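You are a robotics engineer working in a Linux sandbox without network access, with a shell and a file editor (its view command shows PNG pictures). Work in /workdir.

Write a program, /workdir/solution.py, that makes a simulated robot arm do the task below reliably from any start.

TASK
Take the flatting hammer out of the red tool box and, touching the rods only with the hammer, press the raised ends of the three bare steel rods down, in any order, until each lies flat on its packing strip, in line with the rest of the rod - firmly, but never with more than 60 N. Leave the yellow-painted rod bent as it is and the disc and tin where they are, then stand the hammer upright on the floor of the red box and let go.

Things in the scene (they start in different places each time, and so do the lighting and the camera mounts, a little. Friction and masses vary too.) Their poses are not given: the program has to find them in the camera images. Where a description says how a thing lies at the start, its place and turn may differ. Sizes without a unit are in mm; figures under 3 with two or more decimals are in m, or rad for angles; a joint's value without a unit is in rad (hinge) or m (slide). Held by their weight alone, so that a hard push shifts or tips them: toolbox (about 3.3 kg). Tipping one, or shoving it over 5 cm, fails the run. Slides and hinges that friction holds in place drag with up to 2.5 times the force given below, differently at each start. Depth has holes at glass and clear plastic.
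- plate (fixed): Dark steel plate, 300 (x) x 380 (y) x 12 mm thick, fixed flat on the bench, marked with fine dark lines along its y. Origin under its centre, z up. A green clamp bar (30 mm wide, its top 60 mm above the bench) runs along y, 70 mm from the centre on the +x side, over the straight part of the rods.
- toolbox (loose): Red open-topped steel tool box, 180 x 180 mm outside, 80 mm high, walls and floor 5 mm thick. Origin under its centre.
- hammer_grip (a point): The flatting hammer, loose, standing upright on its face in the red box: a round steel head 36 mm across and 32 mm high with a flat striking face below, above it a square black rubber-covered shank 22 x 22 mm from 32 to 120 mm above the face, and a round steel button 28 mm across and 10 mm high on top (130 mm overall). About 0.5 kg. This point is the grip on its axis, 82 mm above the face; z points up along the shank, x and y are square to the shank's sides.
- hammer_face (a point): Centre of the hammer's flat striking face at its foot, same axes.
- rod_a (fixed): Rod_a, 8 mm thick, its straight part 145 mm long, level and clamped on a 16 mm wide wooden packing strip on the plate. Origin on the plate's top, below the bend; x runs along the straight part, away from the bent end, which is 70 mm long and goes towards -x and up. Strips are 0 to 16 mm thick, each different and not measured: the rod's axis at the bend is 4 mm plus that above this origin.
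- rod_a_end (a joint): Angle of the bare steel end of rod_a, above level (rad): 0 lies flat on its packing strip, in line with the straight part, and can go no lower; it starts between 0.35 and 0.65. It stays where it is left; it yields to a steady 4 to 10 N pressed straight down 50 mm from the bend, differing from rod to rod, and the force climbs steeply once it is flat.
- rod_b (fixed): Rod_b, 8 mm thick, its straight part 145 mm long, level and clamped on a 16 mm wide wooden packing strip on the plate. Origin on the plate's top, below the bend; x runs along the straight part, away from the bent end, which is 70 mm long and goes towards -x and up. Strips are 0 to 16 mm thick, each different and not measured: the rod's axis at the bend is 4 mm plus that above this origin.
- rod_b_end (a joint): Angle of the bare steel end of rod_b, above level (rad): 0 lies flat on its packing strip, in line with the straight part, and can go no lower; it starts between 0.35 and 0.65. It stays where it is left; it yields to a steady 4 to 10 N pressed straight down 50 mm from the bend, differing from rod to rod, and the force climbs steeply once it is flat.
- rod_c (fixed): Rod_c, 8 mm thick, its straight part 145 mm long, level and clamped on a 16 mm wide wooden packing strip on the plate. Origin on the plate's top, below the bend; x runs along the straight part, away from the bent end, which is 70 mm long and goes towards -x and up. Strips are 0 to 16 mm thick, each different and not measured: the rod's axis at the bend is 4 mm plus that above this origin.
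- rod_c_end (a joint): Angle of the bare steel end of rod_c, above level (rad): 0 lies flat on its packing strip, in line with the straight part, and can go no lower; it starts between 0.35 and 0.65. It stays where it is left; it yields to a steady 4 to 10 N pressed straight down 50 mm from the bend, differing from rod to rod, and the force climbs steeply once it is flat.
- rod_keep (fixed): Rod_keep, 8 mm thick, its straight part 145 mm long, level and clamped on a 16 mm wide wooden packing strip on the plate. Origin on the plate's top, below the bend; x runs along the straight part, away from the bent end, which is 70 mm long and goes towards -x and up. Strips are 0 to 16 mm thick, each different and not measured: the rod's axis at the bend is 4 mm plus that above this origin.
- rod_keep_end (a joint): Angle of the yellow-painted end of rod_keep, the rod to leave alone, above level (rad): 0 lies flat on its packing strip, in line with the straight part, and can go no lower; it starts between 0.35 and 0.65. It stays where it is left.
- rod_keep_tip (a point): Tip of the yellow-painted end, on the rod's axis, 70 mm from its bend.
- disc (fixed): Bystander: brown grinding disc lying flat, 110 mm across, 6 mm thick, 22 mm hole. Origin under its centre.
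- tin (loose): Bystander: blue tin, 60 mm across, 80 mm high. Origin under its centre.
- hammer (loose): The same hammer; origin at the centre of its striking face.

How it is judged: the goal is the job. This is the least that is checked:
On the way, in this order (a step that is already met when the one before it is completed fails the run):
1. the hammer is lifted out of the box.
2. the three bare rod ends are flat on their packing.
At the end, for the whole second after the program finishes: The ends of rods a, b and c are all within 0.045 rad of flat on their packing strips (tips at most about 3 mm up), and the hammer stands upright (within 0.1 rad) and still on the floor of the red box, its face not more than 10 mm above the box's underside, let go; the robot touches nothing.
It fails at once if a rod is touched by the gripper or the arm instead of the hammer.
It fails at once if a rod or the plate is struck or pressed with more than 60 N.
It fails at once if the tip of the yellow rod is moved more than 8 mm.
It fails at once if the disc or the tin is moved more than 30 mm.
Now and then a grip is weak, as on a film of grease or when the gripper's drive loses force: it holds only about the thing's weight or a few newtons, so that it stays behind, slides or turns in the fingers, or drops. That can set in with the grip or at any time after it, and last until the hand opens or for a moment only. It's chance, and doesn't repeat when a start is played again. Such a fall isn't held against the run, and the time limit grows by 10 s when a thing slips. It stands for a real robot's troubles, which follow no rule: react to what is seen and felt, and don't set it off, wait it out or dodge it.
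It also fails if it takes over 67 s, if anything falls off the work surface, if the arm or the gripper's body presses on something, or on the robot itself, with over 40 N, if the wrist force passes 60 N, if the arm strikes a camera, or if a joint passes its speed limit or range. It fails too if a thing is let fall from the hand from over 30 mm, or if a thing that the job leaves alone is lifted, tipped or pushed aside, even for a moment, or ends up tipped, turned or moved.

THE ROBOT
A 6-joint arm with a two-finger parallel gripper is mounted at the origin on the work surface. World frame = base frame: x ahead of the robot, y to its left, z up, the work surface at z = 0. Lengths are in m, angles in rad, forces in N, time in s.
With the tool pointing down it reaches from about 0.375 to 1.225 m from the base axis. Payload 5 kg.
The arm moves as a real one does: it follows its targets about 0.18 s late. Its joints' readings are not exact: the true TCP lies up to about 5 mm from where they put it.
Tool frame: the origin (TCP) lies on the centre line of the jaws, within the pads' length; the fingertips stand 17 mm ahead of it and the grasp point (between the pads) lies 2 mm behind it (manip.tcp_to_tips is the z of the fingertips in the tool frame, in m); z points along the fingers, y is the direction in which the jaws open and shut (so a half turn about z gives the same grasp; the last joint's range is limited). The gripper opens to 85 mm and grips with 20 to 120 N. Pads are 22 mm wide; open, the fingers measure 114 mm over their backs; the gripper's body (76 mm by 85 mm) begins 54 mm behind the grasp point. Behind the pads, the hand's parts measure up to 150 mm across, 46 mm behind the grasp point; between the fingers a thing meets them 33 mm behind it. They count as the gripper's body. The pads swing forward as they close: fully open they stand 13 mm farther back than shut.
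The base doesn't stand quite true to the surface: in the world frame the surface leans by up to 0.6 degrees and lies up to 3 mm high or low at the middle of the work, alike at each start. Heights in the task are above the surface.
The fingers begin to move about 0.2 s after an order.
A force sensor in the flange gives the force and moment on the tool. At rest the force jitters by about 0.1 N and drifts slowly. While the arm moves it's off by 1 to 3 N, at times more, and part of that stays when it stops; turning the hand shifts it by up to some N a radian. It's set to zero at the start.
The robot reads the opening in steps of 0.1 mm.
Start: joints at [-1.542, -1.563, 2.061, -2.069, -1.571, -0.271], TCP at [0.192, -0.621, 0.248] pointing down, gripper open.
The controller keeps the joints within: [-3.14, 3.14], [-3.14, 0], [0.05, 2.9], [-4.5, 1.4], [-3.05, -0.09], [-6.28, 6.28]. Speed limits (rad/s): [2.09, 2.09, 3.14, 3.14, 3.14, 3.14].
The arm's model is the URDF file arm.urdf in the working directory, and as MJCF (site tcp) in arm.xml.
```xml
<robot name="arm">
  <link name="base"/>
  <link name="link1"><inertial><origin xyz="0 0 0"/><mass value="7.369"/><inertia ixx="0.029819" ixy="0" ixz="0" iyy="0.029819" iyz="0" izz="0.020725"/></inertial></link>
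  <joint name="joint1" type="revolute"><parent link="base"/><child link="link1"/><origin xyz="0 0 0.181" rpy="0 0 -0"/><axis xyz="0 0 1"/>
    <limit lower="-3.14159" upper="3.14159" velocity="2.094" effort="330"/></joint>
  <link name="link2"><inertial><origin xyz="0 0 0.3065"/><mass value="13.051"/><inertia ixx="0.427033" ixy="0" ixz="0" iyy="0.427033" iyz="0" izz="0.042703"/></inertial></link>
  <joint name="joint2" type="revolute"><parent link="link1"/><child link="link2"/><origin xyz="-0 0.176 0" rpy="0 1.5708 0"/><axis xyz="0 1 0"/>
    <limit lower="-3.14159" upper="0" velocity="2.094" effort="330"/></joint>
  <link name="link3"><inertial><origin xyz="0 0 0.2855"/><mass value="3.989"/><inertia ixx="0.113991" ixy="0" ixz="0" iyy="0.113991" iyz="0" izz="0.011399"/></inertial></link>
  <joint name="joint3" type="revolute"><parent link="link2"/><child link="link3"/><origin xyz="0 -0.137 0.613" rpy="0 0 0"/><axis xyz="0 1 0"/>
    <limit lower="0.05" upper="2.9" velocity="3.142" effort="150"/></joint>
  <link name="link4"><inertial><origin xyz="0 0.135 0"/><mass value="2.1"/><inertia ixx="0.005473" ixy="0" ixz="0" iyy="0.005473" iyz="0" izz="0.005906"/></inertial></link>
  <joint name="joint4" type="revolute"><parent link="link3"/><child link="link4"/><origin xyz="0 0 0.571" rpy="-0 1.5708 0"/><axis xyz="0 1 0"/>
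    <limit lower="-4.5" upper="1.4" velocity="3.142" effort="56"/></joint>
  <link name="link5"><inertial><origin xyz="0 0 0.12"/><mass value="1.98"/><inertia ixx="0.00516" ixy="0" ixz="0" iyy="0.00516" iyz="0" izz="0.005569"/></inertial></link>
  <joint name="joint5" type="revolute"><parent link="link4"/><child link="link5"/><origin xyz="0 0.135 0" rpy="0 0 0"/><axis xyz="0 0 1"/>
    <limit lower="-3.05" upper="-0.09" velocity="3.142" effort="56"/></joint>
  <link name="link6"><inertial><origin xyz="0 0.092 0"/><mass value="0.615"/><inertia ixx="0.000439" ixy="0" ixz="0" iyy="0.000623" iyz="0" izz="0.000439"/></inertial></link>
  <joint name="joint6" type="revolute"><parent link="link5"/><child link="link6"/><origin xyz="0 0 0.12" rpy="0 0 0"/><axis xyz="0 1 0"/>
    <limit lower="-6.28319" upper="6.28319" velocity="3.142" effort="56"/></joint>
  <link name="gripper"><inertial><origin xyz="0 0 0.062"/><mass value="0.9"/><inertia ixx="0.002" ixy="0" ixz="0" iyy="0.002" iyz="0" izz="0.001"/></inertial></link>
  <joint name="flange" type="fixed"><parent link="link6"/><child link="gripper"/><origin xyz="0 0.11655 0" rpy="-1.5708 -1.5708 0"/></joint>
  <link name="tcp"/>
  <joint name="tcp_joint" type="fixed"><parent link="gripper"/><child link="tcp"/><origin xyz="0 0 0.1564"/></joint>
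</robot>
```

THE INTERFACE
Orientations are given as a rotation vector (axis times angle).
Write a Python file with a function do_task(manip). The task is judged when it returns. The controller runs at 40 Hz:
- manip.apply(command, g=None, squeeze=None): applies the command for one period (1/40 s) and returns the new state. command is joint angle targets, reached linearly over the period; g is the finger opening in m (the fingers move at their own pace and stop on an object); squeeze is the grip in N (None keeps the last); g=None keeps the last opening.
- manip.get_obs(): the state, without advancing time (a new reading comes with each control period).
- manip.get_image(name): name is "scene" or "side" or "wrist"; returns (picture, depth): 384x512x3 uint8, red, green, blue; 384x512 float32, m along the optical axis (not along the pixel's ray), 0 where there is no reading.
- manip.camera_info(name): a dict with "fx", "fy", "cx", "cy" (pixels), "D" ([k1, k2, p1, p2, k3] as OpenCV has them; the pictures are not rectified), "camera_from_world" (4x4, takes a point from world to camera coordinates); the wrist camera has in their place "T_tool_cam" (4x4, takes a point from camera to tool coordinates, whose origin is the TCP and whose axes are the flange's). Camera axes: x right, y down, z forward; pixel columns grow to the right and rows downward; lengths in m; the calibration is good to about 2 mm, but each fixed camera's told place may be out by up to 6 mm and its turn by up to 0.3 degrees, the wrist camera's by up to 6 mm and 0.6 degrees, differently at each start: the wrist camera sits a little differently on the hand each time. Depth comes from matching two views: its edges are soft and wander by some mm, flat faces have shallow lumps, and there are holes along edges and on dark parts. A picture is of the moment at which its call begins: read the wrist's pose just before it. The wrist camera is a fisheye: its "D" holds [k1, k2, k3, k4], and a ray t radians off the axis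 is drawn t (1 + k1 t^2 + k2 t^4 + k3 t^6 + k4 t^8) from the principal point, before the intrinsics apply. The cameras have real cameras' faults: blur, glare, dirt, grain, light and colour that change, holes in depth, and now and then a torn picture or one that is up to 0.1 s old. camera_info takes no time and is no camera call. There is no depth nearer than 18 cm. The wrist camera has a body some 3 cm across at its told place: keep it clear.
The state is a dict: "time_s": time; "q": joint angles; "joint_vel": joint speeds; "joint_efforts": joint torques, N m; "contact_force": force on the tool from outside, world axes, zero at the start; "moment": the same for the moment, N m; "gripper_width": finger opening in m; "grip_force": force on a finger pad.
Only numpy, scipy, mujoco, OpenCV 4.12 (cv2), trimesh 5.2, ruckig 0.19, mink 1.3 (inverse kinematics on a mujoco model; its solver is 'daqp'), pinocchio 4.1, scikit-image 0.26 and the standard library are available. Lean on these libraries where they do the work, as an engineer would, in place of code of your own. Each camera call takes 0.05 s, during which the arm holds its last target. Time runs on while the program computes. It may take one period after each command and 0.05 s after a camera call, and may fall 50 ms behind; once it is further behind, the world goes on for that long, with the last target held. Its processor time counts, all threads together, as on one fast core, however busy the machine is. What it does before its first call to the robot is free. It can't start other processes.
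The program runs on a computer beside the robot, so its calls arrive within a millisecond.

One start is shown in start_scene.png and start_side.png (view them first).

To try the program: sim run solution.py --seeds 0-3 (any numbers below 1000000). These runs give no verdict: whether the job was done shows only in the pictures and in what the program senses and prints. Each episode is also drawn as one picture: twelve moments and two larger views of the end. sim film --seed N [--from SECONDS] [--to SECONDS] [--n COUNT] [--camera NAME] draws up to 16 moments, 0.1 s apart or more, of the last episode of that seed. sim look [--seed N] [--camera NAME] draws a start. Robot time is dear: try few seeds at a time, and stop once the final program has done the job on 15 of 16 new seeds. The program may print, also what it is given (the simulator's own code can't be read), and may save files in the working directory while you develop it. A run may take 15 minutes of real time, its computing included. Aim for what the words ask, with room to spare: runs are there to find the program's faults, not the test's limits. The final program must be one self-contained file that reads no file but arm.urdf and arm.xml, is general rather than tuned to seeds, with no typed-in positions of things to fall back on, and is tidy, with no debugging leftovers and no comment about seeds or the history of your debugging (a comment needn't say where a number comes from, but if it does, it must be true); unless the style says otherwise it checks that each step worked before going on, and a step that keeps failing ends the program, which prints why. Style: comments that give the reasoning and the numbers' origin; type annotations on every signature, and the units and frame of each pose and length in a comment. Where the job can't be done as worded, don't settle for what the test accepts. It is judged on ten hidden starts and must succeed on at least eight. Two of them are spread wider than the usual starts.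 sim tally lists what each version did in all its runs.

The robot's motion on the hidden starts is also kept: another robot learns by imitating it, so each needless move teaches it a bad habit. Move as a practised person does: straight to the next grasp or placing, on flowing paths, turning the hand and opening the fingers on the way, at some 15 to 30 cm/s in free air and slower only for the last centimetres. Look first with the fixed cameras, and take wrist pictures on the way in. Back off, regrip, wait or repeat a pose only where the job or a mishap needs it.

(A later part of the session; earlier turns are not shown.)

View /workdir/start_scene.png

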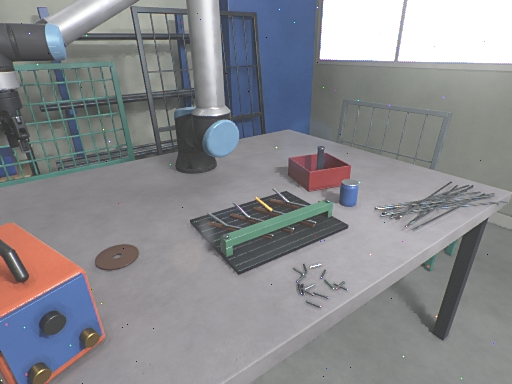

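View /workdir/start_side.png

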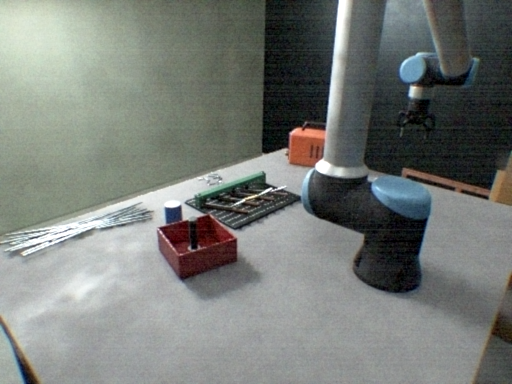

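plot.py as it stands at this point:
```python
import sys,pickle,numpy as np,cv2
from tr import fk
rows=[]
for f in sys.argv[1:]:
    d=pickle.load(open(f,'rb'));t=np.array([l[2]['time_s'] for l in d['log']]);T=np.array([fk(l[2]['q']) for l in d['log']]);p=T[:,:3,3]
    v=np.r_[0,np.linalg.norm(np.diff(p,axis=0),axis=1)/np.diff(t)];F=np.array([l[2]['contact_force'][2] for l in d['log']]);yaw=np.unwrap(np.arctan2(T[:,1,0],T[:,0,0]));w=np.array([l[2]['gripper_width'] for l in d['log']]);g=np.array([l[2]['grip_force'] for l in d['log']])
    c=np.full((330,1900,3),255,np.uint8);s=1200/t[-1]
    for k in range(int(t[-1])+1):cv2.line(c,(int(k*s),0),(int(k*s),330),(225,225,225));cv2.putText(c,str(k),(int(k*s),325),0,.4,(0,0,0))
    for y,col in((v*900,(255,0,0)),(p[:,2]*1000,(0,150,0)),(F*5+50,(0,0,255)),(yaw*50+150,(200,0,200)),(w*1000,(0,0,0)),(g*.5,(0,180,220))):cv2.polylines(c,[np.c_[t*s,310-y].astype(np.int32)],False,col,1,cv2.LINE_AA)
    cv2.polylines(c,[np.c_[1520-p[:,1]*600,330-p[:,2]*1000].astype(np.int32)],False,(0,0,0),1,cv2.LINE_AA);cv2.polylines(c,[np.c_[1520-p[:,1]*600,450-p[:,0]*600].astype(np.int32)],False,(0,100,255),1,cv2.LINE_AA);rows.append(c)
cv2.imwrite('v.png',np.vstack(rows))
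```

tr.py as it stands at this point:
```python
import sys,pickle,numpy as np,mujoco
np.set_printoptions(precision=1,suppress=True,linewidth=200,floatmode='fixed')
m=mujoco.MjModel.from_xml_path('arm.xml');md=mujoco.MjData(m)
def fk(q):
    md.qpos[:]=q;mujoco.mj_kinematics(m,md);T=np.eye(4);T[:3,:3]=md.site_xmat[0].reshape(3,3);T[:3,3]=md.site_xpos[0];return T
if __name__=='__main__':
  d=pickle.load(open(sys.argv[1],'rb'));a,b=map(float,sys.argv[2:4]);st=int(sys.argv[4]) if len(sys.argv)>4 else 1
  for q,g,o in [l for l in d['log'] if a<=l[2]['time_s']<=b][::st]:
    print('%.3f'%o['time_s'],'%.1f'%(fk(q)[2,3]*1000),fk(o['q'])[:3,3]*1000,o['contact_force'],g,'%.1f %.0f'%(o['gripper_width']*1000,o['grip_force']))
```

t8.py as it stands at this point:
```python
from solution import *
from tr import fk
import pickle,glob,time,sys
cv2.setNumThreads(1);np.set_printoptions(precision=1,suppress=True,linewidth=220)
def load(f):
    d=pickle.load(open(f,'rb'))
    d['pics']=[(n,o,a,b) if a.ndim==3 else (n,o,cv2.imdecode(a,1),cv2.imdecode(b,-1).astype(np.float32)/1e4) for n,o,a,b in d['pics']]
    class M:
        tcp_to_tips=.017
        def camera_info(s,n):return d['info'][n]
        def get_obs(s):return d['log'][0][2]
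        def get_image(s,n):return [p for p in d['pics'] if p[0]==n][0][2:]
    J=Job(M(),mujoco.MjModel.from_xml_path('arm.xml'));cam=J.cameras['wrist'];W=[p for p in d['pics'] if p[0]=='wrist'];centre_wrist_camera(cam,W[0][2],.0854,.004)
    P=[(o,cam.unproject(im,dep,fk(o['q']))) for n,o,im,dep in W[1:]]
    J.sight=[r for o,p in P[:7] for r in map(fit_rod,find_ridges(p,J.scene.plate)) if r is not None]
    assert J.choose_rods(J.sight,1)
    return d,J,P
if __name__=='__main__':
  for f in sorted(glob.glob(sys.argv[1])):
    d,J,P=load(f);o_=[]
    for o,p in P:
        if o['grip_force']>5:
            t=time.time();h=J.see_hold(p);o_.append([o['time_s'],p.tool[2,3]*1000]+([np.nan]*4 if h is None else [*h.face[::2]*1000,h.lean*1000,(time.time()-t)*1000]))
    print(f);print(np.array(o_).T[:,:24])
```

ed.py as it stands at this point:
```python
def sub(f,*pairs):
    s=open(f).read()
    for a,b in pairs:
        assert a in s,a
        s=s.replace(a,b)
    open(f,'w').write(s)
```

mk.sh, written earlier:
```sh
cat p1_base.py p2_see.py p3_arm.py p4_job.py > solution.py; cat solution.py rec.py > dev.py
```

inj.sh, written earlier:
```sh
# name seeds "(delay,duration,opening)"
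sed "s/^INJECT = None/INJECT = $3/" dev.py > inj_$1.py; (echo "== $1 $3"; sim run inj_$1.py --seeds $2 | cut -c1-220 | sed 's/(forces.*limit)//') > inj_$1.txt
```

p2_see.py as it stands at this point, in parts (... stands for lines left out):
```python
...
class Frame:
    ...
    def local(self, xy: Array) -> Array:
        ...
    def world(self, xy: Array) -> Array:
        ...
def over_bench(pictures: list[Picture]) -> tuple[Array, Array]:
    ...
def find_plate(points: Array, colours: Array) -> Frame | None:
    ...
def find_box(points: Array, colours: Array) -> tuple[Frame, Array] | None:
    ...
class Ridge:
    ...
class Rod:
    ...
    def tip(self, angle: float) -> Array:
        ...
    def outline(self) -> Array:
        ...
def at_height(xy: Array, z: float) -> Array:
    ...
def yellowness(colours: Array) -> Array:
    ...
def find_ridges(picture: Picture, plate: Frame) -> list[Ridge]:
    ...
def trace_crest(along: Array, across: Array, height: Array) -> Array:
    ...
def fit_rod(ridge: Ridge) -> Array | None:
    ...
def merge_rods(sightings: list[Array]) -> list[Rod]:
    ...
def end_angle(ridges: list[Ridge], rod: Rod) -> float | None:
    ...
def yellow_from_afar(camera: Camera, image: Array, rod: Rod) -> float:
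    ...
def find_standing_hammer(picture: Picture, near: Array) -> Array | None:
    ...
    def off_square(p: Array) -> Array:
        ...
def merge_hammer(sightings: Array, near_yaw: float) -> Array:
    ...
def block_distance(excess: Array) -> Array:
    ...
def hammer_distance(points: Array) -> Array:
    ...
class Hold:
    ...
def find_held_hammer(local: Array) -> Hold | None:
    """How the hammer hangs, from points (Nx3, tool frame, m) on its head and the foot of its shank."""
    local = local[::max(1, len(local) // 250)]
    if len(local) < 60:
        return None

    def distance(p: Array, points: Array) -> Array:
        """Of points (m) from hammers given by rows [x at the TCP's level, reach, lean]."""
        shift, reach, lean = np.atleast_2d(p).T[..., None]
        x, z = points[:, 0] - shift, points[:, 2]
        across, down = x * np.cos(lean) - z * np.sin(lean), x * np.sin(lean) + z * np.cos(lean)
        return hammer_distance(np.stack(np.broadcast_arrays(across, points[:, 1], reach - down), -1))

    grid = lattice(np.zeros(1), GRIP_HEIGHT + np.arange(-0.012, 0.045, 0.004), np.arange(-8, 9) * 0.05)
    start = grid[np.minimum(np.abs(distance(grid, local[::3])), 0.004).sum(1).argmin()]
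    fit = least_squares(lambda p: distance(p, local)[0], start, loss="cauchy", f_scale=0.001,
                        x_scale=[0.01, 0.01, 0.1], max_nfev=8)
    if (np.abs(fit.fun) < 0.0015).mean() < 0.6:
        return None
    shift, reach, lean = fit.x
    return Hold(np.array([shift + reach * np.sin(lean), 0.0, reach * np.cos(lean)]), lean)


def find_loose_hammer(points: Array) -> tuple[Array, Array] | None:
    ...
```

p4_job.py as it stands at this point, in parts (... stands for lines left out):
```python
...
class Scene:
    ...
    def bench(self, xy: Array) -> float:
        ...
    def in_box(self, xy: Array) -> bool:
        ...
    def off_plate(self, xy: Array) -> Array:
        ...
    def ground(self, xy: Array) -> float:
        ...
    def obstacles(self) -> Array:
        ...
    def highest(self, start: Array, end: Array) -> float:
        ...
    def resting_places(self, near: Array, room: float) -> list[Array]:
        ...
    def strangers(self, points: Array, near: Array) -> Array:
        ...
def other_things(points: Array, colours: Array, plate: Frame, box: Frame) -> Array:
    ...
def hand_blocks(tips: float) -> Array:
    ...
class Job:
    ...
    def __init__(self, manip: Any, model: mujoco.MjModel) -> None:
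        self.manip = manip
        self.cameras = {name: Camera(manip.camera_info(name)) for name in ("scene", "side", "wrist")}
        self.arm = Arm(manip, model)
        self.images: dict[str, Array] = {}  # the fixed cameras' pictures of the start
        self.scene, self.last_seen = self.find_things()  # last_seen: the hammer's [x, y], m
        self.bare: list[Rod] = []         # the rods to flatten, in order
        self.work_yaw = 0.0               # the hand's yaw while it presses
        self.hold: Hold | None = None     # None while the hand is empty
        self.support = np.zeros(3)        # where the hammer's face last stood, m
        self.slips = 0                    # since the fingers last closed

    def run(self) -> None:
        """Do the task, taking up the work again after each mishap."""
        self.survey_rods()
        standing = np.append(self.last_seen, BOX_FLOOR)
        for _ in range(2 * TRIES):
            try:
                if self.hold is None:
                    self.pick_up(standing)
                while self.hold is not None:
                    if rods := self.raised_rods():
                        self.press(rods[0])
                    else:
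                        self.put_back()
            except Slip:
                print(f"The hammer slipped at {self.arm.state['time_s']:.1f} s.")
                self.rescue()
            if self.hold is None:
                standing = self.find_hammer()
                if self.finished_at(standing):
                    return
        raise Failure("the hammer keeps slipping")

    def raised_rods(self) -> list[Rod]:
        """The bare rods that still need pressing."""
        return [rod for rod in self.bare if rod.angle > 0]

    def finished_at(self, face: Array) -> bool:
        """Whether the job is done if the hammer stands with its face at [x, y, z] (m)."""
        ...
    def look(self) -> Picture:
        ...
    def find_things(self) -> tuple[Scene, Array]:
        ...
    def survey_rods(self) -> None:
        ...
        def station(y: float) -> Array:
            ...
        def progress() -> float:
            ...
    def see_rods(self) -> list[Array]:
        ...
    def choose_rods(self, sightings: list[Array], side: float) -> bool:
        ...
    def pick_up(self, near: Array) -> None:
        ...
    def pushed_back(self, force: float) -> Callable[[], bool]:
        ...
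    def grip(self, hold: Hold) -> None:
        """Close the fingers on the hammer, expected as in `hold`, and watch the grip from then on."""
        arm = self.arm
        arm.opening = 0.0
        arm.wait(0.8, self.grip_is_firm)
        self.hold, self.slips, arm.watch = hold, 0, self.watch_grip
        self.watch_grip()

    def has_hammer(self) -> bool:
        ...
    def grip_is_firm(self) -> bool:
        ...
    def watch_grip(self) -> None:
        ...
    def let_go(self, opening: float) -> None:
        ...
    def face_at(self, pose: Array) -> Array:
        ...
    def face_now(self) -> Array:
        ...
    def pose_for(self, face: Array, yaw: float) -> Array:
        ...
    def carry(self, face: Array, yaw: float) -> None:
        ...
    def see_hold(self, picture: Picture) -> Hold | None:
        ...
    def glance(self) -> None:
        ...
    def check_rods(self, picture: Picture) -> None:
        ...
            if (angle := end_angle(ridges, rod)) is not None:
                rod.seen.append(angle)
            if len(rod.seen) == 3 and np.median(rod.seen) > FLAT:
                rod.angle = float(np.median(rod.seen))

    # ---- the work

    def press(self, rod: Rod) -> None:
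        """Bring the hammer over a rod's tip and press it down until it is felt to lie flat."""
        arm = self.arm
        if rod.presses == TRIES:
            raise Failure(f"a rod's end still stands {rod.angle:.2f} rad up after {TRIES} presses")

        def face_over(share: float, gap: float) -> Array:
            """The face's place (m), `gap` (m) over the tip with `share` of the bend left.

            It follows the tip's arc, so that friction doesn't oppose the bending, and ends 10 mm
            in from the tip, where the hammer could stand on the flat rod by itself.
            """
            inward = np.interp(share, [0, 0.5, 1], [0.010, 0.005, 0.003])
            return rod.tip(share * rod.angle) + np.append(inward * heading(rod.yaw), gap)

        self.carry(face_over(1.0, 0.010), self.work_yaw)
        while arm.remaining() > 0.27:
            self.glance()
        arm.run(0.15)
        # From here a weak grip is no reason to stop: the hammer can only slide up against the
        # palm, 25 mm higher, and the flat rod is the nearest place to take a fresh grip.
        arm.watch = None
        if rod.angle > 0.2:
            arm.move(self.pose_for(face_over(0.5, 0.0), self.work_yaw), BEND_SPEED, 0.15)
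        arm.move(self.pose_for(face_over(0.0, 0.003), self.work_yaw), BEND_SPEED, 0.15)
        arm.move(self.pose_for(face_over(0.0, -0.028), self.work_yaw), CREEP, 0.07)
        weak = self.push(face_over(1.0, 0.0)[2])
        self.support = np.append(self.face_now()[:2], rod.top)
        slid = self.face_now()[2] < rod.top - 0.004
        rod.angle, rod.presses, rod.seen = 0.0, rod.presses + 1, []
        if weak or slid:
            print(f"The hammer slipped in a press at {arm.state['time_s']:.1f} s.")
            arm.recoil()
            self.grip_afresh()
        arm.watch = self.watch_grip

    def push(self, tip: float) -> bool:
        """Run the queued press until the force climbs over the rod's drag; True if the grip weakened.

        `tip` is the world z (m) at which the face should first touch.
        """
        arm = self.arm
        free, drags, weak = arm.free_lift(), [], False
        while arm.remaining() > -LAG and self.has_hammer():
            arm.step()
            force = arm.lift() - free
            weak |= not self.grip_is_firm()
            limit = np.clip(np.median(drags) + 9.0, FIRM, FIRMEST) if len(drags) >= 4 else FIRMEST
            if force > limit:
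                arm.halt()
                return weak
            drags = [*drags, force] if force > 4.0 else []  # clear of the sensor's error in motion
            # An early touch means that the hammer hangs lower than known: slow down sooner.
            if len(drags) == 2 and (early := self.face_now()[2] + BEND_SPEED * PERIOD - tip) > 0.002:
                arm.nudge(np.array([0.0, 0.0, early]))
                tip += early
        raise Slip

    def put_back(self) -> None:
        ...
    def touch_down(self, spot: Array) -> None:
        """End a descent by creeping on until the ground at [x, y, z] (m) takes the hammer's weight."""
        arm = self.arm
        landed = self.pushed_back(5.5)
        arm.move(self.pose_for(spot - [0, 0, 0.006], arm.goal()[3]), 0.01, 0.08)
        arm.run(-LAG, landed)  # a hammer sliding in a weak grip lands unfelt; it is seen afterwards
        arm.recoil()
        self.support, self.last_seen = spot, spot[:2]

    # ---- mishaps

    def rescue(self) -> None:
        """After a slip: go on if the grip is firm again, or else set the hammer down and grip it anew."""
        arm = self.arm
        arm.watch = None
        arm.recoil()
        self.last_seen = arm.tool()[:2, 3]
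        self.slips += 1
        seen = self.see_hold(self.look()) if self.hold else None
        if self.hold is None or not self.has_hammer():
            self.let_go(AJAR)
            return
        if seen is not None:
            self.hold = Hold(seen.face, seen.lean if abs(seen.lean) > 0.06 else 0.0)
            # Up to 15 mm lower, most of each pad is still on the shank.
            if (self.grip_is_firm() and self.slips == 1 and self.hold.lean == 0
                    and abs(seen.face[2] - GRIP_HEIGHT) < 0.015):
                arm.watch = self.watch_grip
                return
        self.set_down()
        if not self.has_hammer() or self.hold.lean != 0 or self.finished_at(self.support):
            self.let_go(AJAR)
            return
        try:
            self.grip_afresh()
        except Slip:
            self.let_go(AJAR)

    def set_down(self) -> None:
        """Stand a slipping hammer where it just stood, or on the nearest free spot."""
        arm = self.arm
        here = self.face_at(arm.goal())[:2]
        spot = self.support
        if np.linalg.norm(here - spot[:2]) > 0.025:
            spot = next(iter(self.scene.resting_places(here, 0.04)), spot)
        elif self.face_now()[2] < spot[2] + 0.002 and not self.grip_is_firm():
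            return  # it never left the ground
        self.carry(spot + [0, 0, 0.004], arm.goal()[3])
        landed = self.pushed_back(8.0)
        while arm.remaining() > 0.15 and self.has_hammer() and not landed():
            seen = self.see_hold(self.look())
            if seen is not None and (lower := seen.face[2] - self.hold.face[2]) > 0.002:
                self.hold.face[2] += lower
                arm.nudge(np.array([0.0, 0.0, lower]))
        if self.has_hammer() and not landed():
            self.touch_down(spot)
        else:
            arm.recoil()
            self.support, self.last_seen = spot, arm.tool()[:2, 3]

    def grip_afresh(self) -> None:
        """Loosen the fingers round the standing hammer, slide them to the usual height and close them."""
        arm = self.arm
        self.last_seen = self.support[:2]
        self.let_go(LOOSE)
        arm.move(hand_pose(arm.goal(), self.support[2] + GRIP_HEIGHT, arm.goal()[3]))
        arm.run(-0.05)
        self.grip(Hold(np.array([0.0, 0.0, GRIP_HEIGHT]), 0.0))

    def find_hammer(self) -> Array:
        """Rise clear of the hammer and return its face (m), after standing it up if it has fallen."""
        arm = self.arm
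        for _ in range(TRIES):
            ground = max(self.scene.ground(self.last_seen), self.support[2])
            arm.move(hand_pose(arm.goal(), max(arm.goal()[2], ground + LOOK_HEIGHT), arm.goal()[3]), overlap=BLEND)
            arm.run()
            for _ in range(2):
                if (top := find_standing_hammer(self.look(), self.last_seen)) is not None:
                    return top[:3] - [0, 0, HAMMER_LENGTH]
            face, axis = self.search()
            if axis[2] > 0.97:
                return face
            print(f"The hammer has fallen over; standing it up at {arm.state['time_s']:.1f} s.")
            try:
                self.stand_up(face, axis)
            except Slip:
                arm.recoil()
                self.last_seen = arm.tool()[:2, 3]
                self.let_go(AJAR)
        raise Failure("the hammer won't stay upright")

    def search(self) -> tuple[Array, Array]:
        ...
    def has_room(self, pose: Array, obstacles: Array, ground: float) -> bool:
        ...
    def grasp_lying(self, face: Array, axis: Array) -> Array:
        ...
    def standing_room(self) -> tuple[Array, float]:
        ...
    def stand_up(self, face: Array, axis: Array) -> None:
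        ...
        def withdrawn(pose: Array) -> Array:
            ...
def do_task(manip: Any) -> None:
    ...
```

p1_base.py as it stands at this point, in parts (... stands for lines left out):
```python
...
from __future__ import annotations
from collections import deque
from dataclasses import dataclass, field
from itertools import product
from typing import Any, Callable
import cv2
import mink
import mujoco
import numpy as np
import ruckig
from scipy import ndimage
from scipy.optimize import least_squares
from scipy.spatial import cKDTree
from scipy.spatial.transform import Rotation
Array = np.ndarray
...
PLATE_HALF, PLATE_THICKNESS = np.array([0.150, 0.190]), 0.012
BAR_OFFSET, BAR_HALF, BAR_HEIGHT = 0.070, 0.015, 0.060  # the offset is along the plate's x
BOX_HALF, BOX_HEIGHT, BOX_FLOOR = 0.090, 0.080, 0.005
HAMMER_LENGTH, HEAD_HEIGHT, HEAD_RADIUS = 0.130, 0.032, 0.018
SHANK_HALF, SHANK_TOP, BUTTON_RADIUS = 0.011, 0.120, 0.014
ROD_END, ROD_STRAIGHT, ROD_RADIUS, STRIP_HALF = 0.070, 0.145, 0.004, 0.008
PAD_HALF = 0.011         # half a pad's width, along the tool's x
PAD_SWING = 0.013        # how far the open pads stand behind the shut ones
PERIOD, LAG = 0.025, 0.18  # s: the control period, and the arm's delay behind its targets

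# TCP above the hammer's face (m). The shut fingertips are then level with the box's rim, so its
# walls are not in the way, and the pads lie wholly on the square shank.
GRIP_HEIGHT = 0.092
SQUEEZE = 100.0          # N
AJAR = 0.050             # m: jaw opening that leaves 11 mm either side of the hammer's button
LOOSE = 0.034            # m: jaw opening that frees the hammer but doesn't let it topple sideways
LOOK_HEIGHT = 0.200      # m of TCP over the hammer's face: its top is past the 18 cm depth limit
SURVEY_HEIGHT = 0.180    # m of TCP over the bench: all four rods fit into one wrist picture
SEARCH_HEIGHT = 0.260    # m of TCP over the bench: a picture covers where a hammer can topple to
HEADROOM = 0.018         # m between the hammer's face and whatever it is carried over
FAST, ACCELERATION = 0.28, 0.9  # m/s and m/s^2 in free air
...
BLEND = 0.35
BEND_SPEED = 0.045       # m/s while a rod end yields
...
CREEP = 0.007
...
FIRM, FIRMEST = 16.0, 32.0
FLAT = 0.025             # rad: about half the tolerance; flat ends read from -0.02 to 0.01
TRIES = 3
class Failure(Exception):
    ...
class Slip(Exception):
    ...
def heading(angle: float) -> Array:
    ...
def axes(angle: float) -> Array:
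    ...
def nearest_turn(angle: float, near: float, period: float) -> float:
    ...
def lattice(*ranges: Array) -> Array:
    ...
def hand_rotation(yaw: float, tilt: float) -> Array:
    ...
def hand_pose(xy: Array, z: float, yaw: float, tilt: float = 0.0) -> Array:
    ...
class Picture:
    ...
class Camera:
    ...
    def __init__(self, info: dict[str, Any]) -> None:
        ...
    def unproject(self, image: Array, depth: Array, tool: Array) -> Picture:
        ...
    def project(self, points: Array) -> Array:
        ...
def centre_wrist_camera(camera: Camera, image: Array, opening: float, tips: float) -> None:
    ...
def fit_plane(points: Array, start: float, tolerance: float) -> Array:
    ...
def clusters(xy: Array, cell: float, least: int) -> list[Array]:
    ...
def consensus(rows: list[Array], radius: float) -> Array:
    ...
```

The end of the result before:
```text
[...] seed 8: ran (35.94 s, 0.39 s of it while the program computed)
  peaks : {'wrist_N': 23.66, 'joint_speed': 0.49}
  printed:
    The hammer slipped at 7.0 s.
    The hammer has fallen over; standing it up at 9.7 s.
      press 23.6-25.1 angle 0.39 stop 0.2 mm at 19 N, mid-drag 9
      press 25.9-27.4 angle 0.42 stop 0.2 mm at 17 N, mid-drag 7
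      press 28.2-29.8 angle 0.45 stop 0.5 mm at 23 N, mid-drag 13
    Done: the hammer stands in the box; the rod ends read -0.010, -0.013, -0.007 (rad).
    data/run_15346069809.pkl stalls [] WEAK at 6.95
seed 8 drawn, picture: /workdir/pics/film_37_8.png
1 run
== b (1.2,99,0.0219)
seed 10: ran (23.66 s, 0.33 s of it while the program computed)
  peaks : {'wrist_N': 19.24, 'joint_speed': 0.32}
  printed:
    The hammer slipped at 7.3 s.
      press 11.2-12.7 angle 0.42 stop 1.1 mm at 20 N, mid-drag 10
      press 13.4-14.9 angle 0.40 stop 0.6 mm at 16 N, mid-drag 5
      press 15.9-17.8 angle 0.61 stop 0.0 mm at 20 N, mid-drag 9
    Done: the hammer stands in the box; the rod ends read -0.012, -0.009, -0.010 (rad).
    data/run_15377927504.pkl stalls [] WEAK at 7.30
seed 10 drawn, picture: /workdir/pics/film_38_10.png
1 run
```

```bash
cd /workdir; sim film --seed 8 --from 6.8 --to 21 --n 16 --camera scene; python plot.py data/run_153*; sh inj.sh c 11 "(1.75,0.5,0.025)"; sh inj.sh d 12 "(2.9,99,0.02196)";  sh inj.sh e 13 "(4.5,0.5,0.025)"; sh inj.sh f 14 "(0.35,0.5,0.025)"; cat inj_[cdef].txt
```

View /workdir/pics/part_0_8.png

```text
picture: /workdir/pics/part_1_8.png
== c (1.75,0.5,0.025)
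seed 11: ran (33.84 s, 0.37 s of it while the program computed)
  peaks : {'wrist_N': 25.68, 'joint_speed': 0.47}
  printed:
    The hammer slipped at 7.4 s.
    The hammer has fallen over; standing it up at 9.7 s.
      press 21.9-23.5 angle 0.37 stop 0.2 mm at 25 N, mid-drag 15
      press 24.2-25.8 angle 0.49 stop 0.4 mm at 17 N, mid-drag 5
      press 26.6-28.1 angle 0.43 stop 1.0 mm at 16 N, mid-drag 5
    Done: the hammer stands in the box; the rod ends read -0.007, -0.014, -0.006 (rad).
    data/run_15425627022.pkl stalls [] WEAK at 7.40
seed 11 drawn, picture: /workdir/pics/film_39_11.png
1 run
== d (2.9,99,0.02196)
seed 12: ran (41.13 s, 0.8 s of it while the program computed)
  peaks : {'wrist_N': 26.74, 'joint_speed': 0.48}
  printed:
      press 8.4-10.2 angle 0.58 stop 0.3 mm at 19 N, mid-drag 10
    The hammer slipped in a press at 10.2 s.
    The hammer slipped at 11.5 s.
    The hammer has fallen over; standing it up at 15.5 s.
      press 30.6-32.4 angle 0.58 stop -0.0 mm at 26 N, mid-drag 18
      press 33.6-35.4 angle 0.55 stop -0.5 mm at 20 N, mid-drag 9
    Done: the hammer stands in the box; the rod ends read -0.011, -0.004, -0.014 (rad).
    data/run_15477466032.pkl stalls [(13.9, 0.108), (14.1, 0.125), (15.5, 0.117)] WEAK at 8.70
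seed 12 drawn, picture: /workdir/pics/film_40_12.png
1 run
== e (4.5,0.5,0.025)
seed 13: ran (37.33 s, 0.46 s of it while the program computed)
  peaks : {'wrist_N': 23.27, 'joint_speed': 0.47}
  printed:
      press 8.3-10.0 angle 0.51 stop -0.3 mm at 23 N, mid-drag 14
    The hammer slipped at 10.6 s.
    The hammer has fallen over; standing it up at 13.3 s.
      press 27.2-28.9 angle 0.51 stop -0.3 mm at 18 N, mid-drag 8
      press 29.8-31.6 angle 0.56 stop -0.1 mm at 23 N, mid-drag 13
    Done: the hammer stands in the box; the rod ends read -0.010, -0.009, -0.008 (rad).
    data/run_15527136219.pkl stalls [(13.3, 0.083)] WEAK at 10.55
seed 13 drawn, picture: /workdir/pics/film_41_13.png
1 run
== f (0.35,0.5,0.025)
seed 14: ran (24.16 s, 0.38 s of it while the program computed)
  peaks : {'wrist_N': 23.55, 'joint_speed': 0.41}
  printed:
    The hammer slipped at 5.9 s.
      press 10.4-12.2 angle 0.62 stop 0.4 mm at 17 N, mid-drag 6
      press 13.0-14.9 angle 0.64 stop -0.1 mm at 25 N, mid-drag 13
      press 15.8-17.7 angle 0.57 stop -0.7 mm at 24 N, mid-drag 13
    Done: the hammer stands in the box; the rod ends read -0.011, -0.011, -0.011 (rad).
    data/run_15572199244.pkl stalls [] 
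seed 14 drawn, picture: /workdir/pics/film_42_14.png
1 run
```

```text
The path /workdir/pics/part_0_8.png does not exist. Please provide a valid path.
```

```bash
cd /workdir; python tr.py data/run_15477466032.pkl 10.0 12.4 2; sim film --seed 12 --from 10.1 --to 13.1 --n 16 --camera wrist; sim film --seed 12 --from 15 --to 30 --n 16 --camera scene;  sim film --seed 13 --from 10.4 --to 25.4 --n 16 --camera wrist; ls pics/part*
```

```text
10.000 112.4 [ 527.5 -283.6  113.9] [-0.4 -0.5  5.2] 0.0 22.0 3
10.050 112.1 [ 527.5 -283.6  113.5] [-0.2 -0.6  5.0] 0.0 22.0 3
10.100 111.7 [ 527.6 -283.7  113.2] [-0.6 -0.2  8.4] 0.0 22.0 4
10.150 111.4 [ 527.7 -283.8  113.0] [-1.4  0.3 11.5] 0.0 22.0 6
10.200 111.0 [ 527.8 -283.9  112.8] [-1.5  0.4 14.1] 0.0 22.0 7
10.250 112.8 [ 527.8 -284.0  112.6] [-1.7  0.8 16.7] 0.034 22.0 9
10.300 112.8 [ 527.9 -284.0  112.7] [-1.3  0.8 12.8] 0.034 22.0 8
10.350 112.8 [ 527.8 -283.9  112.8] [-0.7  0.5  9.1] 0.034 22.0 7
10.400 112.8 [ 527.7 -283.8  112.9] [-0.0 -0.6  7.5] 0.034 22.0 6
10.450 112.8 [ 527.6 -283.6  112.8] [ 1.7 -0.7  0.0] 0.034 27.9 0
10.500 112.8 [ 527.5 -283.5  112.8] [ 1.9 -0.7  0.2] 0.034 33.6 0
10.550 112.7 [ 527.4 -283.5  112.8] [ 2.2 -0.8  0.2] 0.034 34.0 0
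10.600 112.5 [ 527.4 -283.5  112.8] [ 1.7 -0.8  0.3] 0.034 34.0 0
10.650 112.5 [ 527.4 -283.5  112.7] [ 1.9 -0.7  0.1] 0.034 34.0 0
10.700 112.5 [ 527.4 -283.5  112.7] [ 1.8 -0.6  0.5] 0.0 34.0 0
10.750 112.5 [ 527.4 -283.5  112.6] [ 2.0 -1.0  0.2] 0.0 34.0 0
10.800 112.5 [ 527.4 -283.5  112.6] [ 2.0 -1.0  0.4] 0.0 34.0 0
10.850 112.5 [ 527.4 -283.5  112.6] [ 1.9 -1.4  0.3] 0.0 34.0 0
10.900 112.5 [ 527.4 -283.5  112.5] [ 1.6 -1.3  0.2] 0.0 31.6 0
10.950 112.5 [ 527.4 -283.5  112.5] [ 1.7 -0.9  0.6] 0.0 24.5 0
11.000 112.5 [ 527.4 -283.5  112.5] [ 2.0 -1.2  0.4] 0.0 17.0 0
11.050 112.5 [ 527.4 -283.5  112.5] [ 1.7 -0.9  0.2] 0.0 9.5 0
11.100 112.5 [ 527.4 -283.5  112.5] [ 1.4 -1.1  0.1] 0.0 1.9 0
11.150 112.5 [ 527.4 -283.5  112.5] [ 1.5 -0.8 -0.1] 0.0 0.0 0
11.200 112.5 [ 527.4 -283.5  112.5] [ 1.8 -1.2  0.1] 0.0 0.0 0
11.250 112.5 [ 527.4 -283.5  112.5] [ 1.5 -1.3  0.3] 0.0 0.0 0
11.300 112.5 [ 527.4 -283.5  112.5] [ 1.6 -1.0  0.0] 0.0 0.0 0
11.350 112.5 [ 527.4 -283.5  112.5] [ 1.9 -1.0  0.4] 0.0 0.0 0
11.400 112.5 [ 527.4 -283.5  112.5] [ 1.4 -0.9  0.5] 0.0 0.0 0
11.450 112.5 [ 527.4 -283.5  112.5] [ 1.8 -1.0  0.2] 0.0 0.0 0
11.500 112.5 [ 527.4 -283.5  112.5] [ 1.7 -0.9  0.3] 0.0 0.0 0
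11.550 112.5 [ 527.4 -283.5  112.5] [ 1.9 -0.7  0.1] 0.0 0.0 0
11.650 112.5 [ 527.4 -283.5  112.5] [ 1.6 -1.2  0.2] 0.05 0.0 0
11.700 112.5 [ 527.4 -283.5  112.5] [ 1.6 -1.0 -0.0] 0.05 0.0 0
11.750 112.5 [ 527.4 -283.5  112.5] [ 1.6 -1.2  0.4] 0.05 0.0 0
11.800 112.5 [ 527.4 -283.5  112.5] [ 1.4 -0.9  0.3] 0.05 0.0 0
11.850 112.5 [ 527.4 -283.5  112.5] [ 1.8 -1.0  0.3] 0.05 6.0 0
11.900 112.5 [ 527.4 -283.5  112.5] [ 1.8 -1.1  0.2] 0.05 13.3 0
11.950 112.5 [ 527.4 -283.5  112.5] [ 1.4 -1.1 -0.1] 0.05 20.8 0
12.000 112.5 [ 527.4 -283.5  112.5] [ 1.6 -1.3  0.4] 0.05 28.3 0
12.050 112.6 [ 527.4 -283.5  112.5] [ 1.3 -1.2  0.4] 0.05 35.8 0
12.100 113.2 [ 527.4 -283.5  112.5] [ 1.5 -1.6  0.5] 0.05 43.2 0
12.150 115.4 [ 527.4 -283.4  112.6] [ 1.8 -1.4  0.5] 0.05 49.5 0
12.200 119.9 [ 527.4 -283.4  113.0] [ 1.8 -1.0 -0.6] 0.05 50.0 0
12.250 126.7 [ 527.3 -283.4  114.3] [ 1.3 -1.2 -0.8] 0.05 50.0 0
12.300 135.7 [ 527.3 -283.3  116.9] [ 2.3 -0.3 -1.3] 0.05 50.0 0
12.350 146.9 [ 527.3 -283.3  121.2] [ 2.0 -0.7 -1.8] 0.05 50.0 0
12.400 159.8 [ 527.3 -283.3  127.4] [ 1.5 -0.5 -1.6] 0.05 50.0 0
picture: /workdir/pics/part_2_12.png
picture: /workdir/pics/part_3_12.png
picture: /workdir/pics/part_4_13.png
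pics/part_0_9.png
pics/part_1_8.png
pics/part_2_12.png
pics/part_3_12.png
pics/part_4_13.png
```

View /workdir/pics/part_2_12.png

View /workdir/pics/part_3_12.png

View /workdir/pics/part_4_13.png

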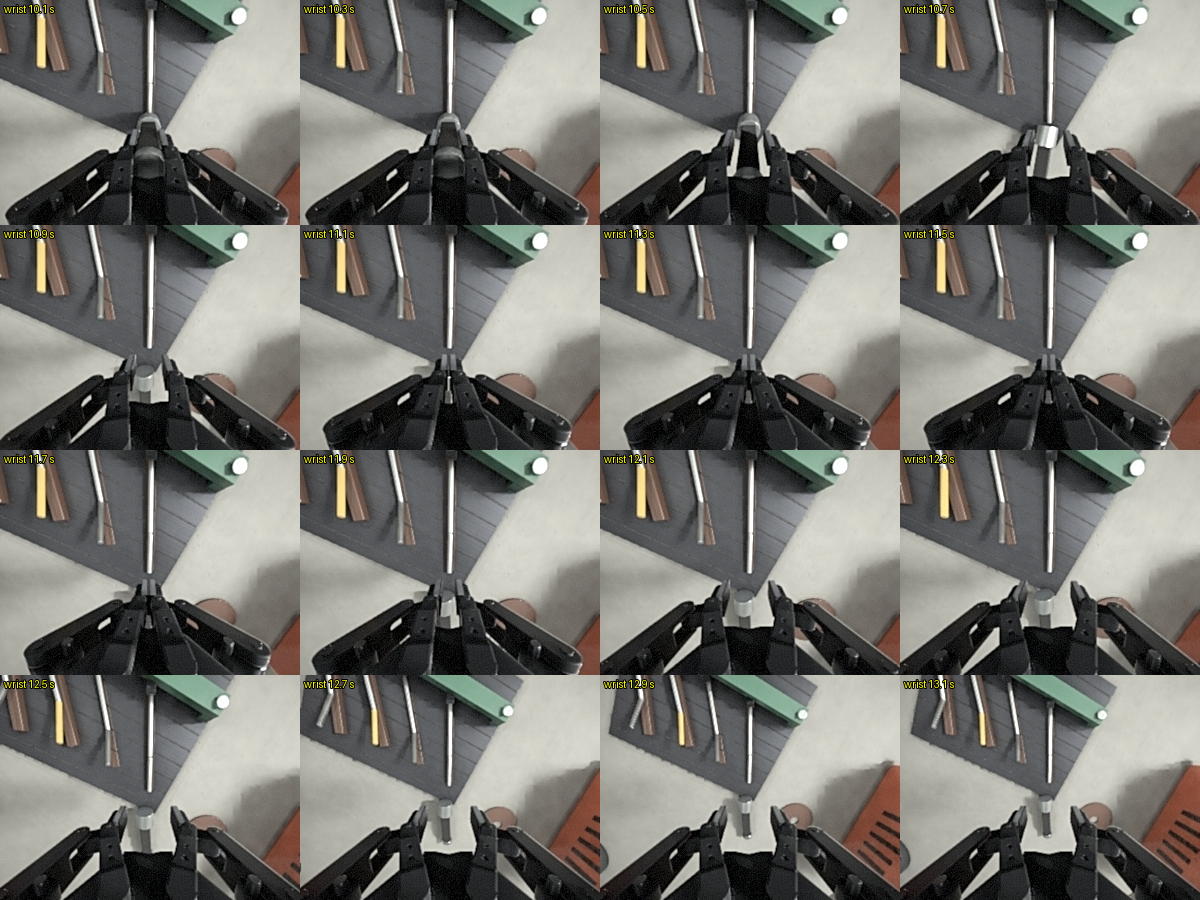

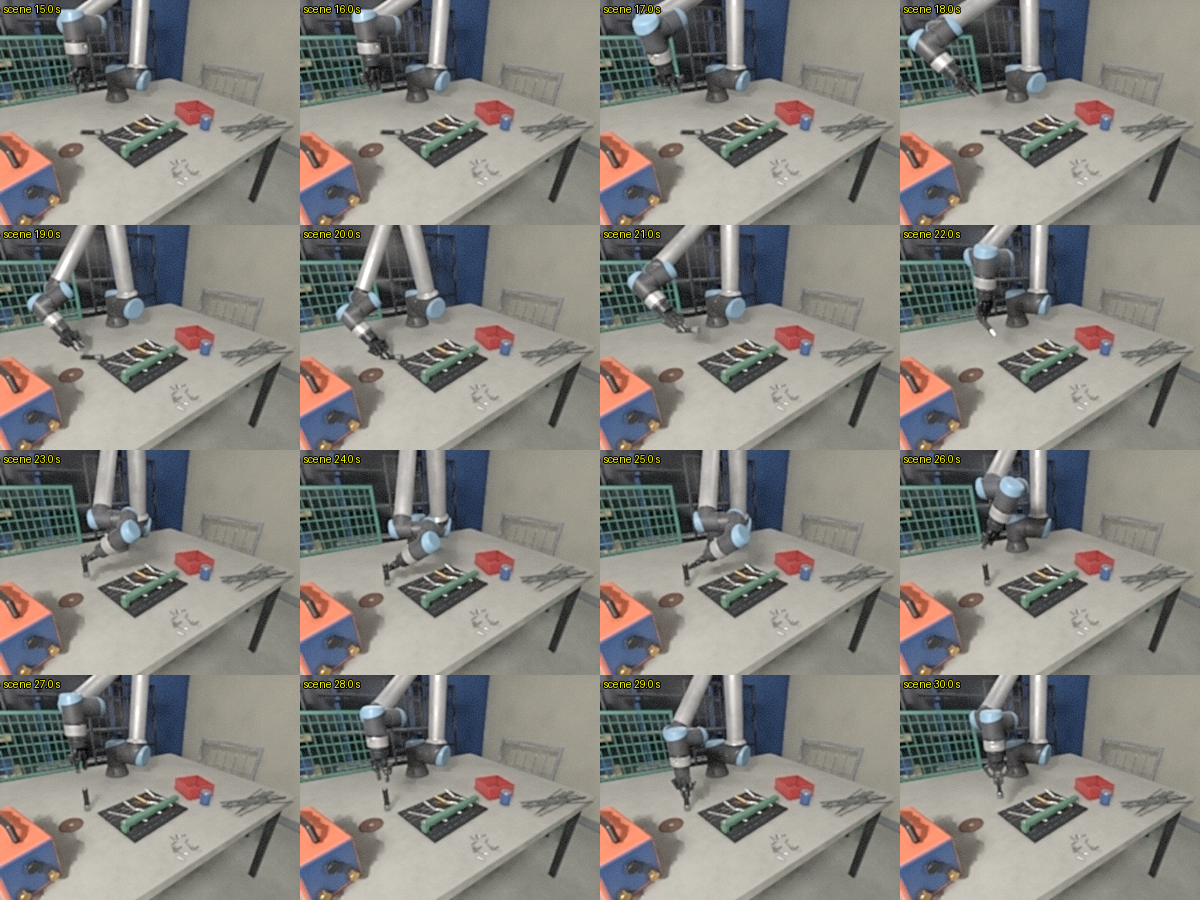

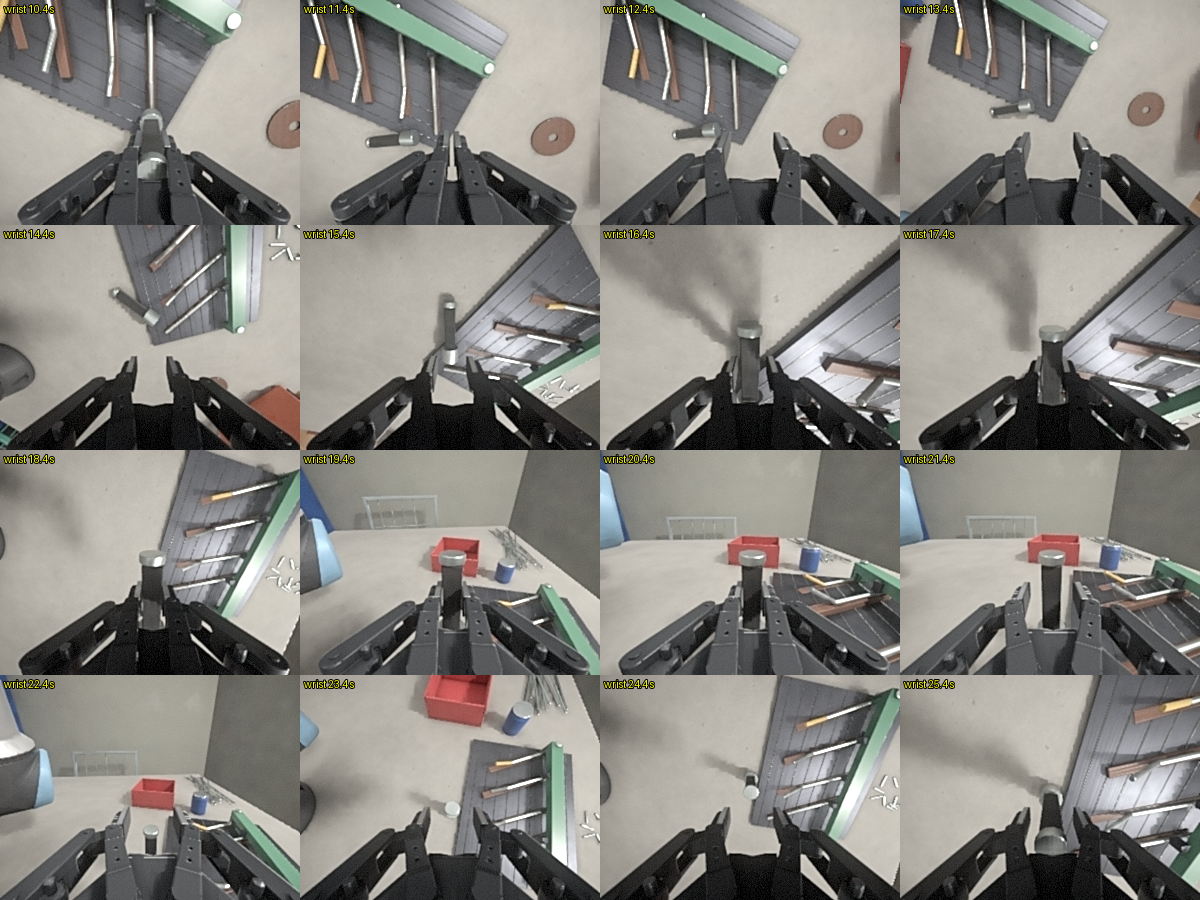

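```bash
cd /workdir; python - <<'E'
from t8 import *
d,J,P=load('data/run_15477466032.pkl');r=J.bare[0];F=Frame(r.bend,r.yaw)
for o,p in P:
    if 11.4<o['time_s']<11.7:
        q=F.local(p.points[:,:2]);k=(abs(q[:,1])<.003)&(p.points[:,2]>r.top-.003)&(abs(q[:,0])<.1);print('tcp',F.local(p.tool[:2,3])*1000,'rod end',q[k,0].min()*1000)
# short reach: shift the held hammer up and crop by the depth limit
o,p=[x for x in P if x[0]['grip_force']>50][8];L=(p.points[::3]-p.tool[:3,3])@p.tool[:3,:3];L=L[(abs(L)<[.06,.018,.125]).all(1)];m=J.cameras['wrist'].mount
for s in (0,.008,.012,.016,.02,.025):
    Q=L-[0,0,s];Q=Q[(Q-m[:3,3])@m[:3,2]>.18];h=find_held_hammer(Q);print(s,len(Q),h and (h.face*1000,h.lean))
E
```

```text
tcp [-60.2   0.1] rod end -71.18666048882504
0 569 (array([-0.3,  0.0, 92.3]), np.float64(-0.004685216762117912))
0.008 516 (array([-0.3,  0.0, 84.3]), np.float64(-0.0028475786245138477))
0.012 323 (array([-0.5,  0.0, 80.6]), np.float64(-0.011140455718068619))
0.016 225 (array([-0.4,  0.0, 81.7]), np.float64(-0.008190918793213604))
0.02 187 (array([-0.5,  0.0, 80.0]), np.float64(-0.00931217924550374))
0.025 156 None
```

```bash
cd /workdir; python - <<'E'
from ed import sub
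sub('p2_see.py',('''    if (np.abs(fit.fun) < 0.0015).mean() < 0.6:
        return None
    shift, reach, lean = fit.x
''','''    shift, reach, lean = fit.x
    # Pushed 10 mm up into the hand, the head's shoulder leaves the depth range and can't be placed.
    if (np.abs(fit.fun) < 0.0015).mean() < 0.6 or reach < GRIP_HEIGHT - 0.009:
        return None
'''))
s=open('p4_job.py').read()
a=s.index("    def press(self");b=s.index("    def push(self")
s=s[:a]+'''    def press_pose(self, rod: Rod, share: float, gap: float) -> Array:
        """The hand pose with the face `gap` (m) over a rod's tip when `share` of its bend is left.

        The face follows the tip's arc, so that friction doesn't oppose the bending, and ends 10 mm
        in from the tip, where it bears on a good length of the flat rod.
        """
        inward = np.interp(share, [0, 0.5, 1], [0.010, 0.005, 0.003])
        return self.pose_for(rod.tip(share * rod.angle) + np.append(inward * heading(rod.yaw), gap), self.work_yaw)

    def press(self, rod: Rod) -> None:
        """Bring the hammer over a rod's tip and press the end flat."""
        arm = self.arm
        if rod.presses >= TRIES:
            raise Failure(f"a rod's end still stands {rod.angle:.2f} rad up after {TRIES} presses")
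        self.carry(self.face_at(self.press_pose(rod, 1.0, 0.010)), self.work_yaw)
        while arm.remaining() > 0.27:  # two pictures' time: none is taken near the touch
            self.glance()
        arm.run(0.15)
        self.bear_down(rod)

    def bear_down(self, rod: Rod) -> None:
        """From just above a rod's tip, press until it is felt to lie flat.

        A weak grip is no reason to stop: the hammer can only slide up as far as the palm. Pinned
        there it can be gripped anew, whereas standing free on the narrow rod it would topple.
        """
        arm = self.arm
        arm.watch = None
        if rod.angle > 0.2:
            arm.move(self.press_pose(rod, 0.5, 0.0), BEND_SPEED, 0.15)
        arm.move(self.press_pose(rod, 0.0, 0.003), BEND_SPEED, 0.15)  # the height is known to 2 mm
        deepest = hand_pose(arm.goal(), rod.top + GRIP_HEIGHT - PALM_PLAY - 0.004, *arm.goal()[3:])
        arm.move(deepest, CREEP, 0.07)
        self.push(rod.tip(rod.angle)[2])
        rod.angle, rod.presses, rod.seen = 0.0, rod.presses + 1, []
        slid = rod.top - self.face_now()[2]
        if slid > 0.004 or not self.grip_is_firm():
            print(f"The hammer slipped in a press at {arm.state['time_s']:.1f} s.")
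            arm.recoil()
            hold = Hold(self.hold.face - [0, 0, slid], self.hold.lean)
            if not self.grip_is_firm():
                self.let_go(LOOSE)
                self.grip(hold)
            self.hold, arm.watch = hold, None
            if abs(hold.face[2] - GRIP_HEIGHT) > 0.006 or hold.lean != 0:
                self.change_grip()
                return
        arm.watch = self.watch_grip

'''+s[b:]
a=s.index("    def rescue(self");b=s.index("    def set_down")
s=s[:a]+'''    def rescue(self) -> None:
        """After a slip: go on if the grip is firm again, or else set the hammer down and grip it anew."""
        arm = self.arm
        arm.watch = None
        arm.recoil()
        print(f"The hammer slipped at {arm.state['time_s']:.1f} s.")
        self.last_seen = arm.tool()[:2, 3]
        self.slips += 1
        seen = self.see_hold(self.look())
        if self.hold is None or not self.has_hammer():
            self.let_go(AJAR)
            return
        if seen is not None:
            self.hold = Hold(seen.face, seen.lean if abs(seen.lean) > 0.06 else 0.0)
            # Up to 15 mm lower, most of each pad is still on the shank.
            if (self.grip_is_firm() and self.slips == 1 and self.hold.lean == 0
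                    and seen.face[2] < GRIP_HEIGHT + 0.015):
                arm.watch = self.watch_grip
                return
        face = self.face_now()
        rod = min(self.bare, key=lambda rod: np.linalg.norm(rod.tip(rod.angle)[:2] - face[:2]))
        if (not self.grip_is_firm() and rod.presses < TRIES and face[2] < rod.tip(rod.angle)[2] + 0.03
                and np.linalg.norm((self.face_at(self.press_pose(rod, 1.0, 0.0)) - face)[:2]) < 0.012):
            arm.move(hand_pose(self.press_pose(rod, 1.0, 0.0), *arm.goal()[2:]))
            self.bear_down(rod)
        else:
            self.change_grip()

    def change_grip(self) -> None:
        """Set the hammer down and grip it anew, or let go if it is lost, askew or done with."""
        self.set_down()
        if self.has_hammer() and self.hold.lean == 0 and not self.finished_at(self.support):
            self.grip_afresh()
        else:
            self.let_go(AJAR)

'''+s[b:]
a=s.index("        for _ in range(2 * TRIES):");b=s.index("    def raised_rods")
s=s[:a]+'''        slipped = False
        for _ in range(3 * TRIES):
            try:
                if slipped:
                    self.rescue()
                else:
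                    self.pick_up(standing)
                while self.hold is not None:
                    if rods := self.raised_rods():
                        self.press(rods[0])
                    else:
                        self.put_back()
            except Slip:
                slipped = True
                continue
            slipped = False
            standing = self.find_hammer()
            if self.finished_at(standing):
                return
        raise Failure("the hammer keeps slipping")

'''+s[b:]
open('p4_job.py','w').write(s)
sub('p4_job.py',('''def push(self, tip: float) -> bool:
        """Run the queued press until the force climbs over the rod's drag; True if the grip weakened.''','''def push(self, tip: float) -> None:
        """Run the queued press until the force climbs well over the rod's drag.'''),
("free, drags, weak = arm.free_lift(), [], False","free, drags = arm.free_lift(), []"),("            weak |= not self.grip_is_firm()\n",""),("return weak","return"),
('''        arm.wait(0.8, self.grip_is_firm)
''','''        arm.wait(1.0, lambda: arm.state["grip_force"] > 3.0 or arm.state["gripper_width"] < 0.015)
        if not self.grip_is_firm():
            arm.wait(0.15, self.grip_is_firm)  # the force builds up within two periods as a rule
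'''),
('''        arm.move(self.pose_for(spot - [0, 0, 0.006], arm.goal()[3]), 0.01, 0.08)
        arm.run(-LAG, landed)  # a hammer sliding in a weak grip lands unfelt; it is seen afterwards
        arm.recoil()
''','''        firm = self.grip_is_firm()  # in a weak grip the hammer may land unfelt; it is seen afterwards
        arm.move(self.pose_for(spot - [0, 0, 0.015 if firm else 0.005], arm.goal()[3]), 0.01, 0.08)
        if not arm.run(-LAG, landed) and self.grip_is_firm():
            raise Failure("the hammer didn't meet the ground where it should")
        arm.recoil()
'''),
("self.support = np.zeros(3)        # where the hammer's face last stood, m","self.support = np.zeros(3)        # where the hammer's face last stood on flat ground, m"),
("        self.last_seen = self.support[:2]\n",""),
("ground = max(self.scene.ground(self.last_seen), self.support[2])","ground = self.scene.ground(self.last_seen)"),
)
sub('p1_base.py',("SQUEEZE = 100.0","PALM_PLAY = 0.025        # m that the hammer can slide up from there until it meets the palm (measured)\nSQUEEZE = 100.0"))
E
sh mk.sh;  sh inj.sh d 12 "(2.9,99,0.022)"; sh inj.sh e 15 "(3.0,0.35,0.0224)";  sh inj.sh c 16 "(4.05,99,0.02199)"; cat inj_[dec].txt
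```

```text
== c (4.05,99,0.02199)
seed 16: ran (23.17 s, 0.27 s of it while the program computed)
  peaks : {'wrist_N': 24.47, 'joint_speed': 0.38}
  printed:
      press 8.1-9.8 angle 0.57 stop 0.7 mm at 20 N, mid-drag 10
    The hammer slipped at 9.8 s.
      press 9.9-11.6 angle 0.00 stop -0.1 mm at 18 N, mid-drag 6
    The hammer slipped in a press at 11.6 s.
      press 13.4-14.9 angle 0.37 stop -0.2 mm at 17 N, mid-drag 4
      press 15.8-17.6 angle 0.55 stop -0.2 mm at 26 N, mid-drag 15
    Done: the hammer stands in the box; the rod ends read -0.014, -0.007, -0.013 (rad).
    data/run_15815262387.pkl stalls [] WEAK at 9.85
seed 16 drawn, picture: /workdir/pics/film_45_16.png
1 run
== d (2.9,99,0.022)
seed 12: ran (41.29 s, 0.52 s of it while the program computed)
  peaks : {'wrist_N': 26.65, 'joint_speed': 0.7}
  printed:
      press 8.4-12.5 angle 0.58 stop -16.5 mm at 17 N, mid-drag 10
    The hammer slipped in a press at 12.5 s.
    The hammer slipped at 13.3 s.
    The hammer has fallen over; standing it up at 15.8 s.
      press 30.7-32.6 angle 0.58 stop -0.2 mm at 26 N, mid-drag 16
      press 33.8-35.6 angle 0.55 stop -0.6 mm at 18 N, mid-drag 8
    Done: the hammer stands in the box; the rod ends read -0.009, -0.009, -0.014 (rad).
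    data/run_15739611292.pkl stalls [(15.8, 0.125)] WEAK at 8.62
seed 12 drawn, picture: /workdir/pics/film_43_12.png
1 run
== e (3.0,0.35,0.0224)
seed 15: ran (16.57 s, 0.45 s of it while the program computed)
  peaks : {'wrist_N': 6.19, 'joint_speed': 0.28}
  printed:
    The hammer slipped at 9.3 s.
    The hammer has fallen over; standing it up at 15.0 s.
    Stopped: the hammer fell where the fingers can't reach it without touching something.
    data/run_15764292181.pkl stalls [(13.0, 0.083), (13.2, 0.05)] WEAK at 8.95
seed 15 drawn, picture: /workdir/pics/film_44_15.png
1 run
```

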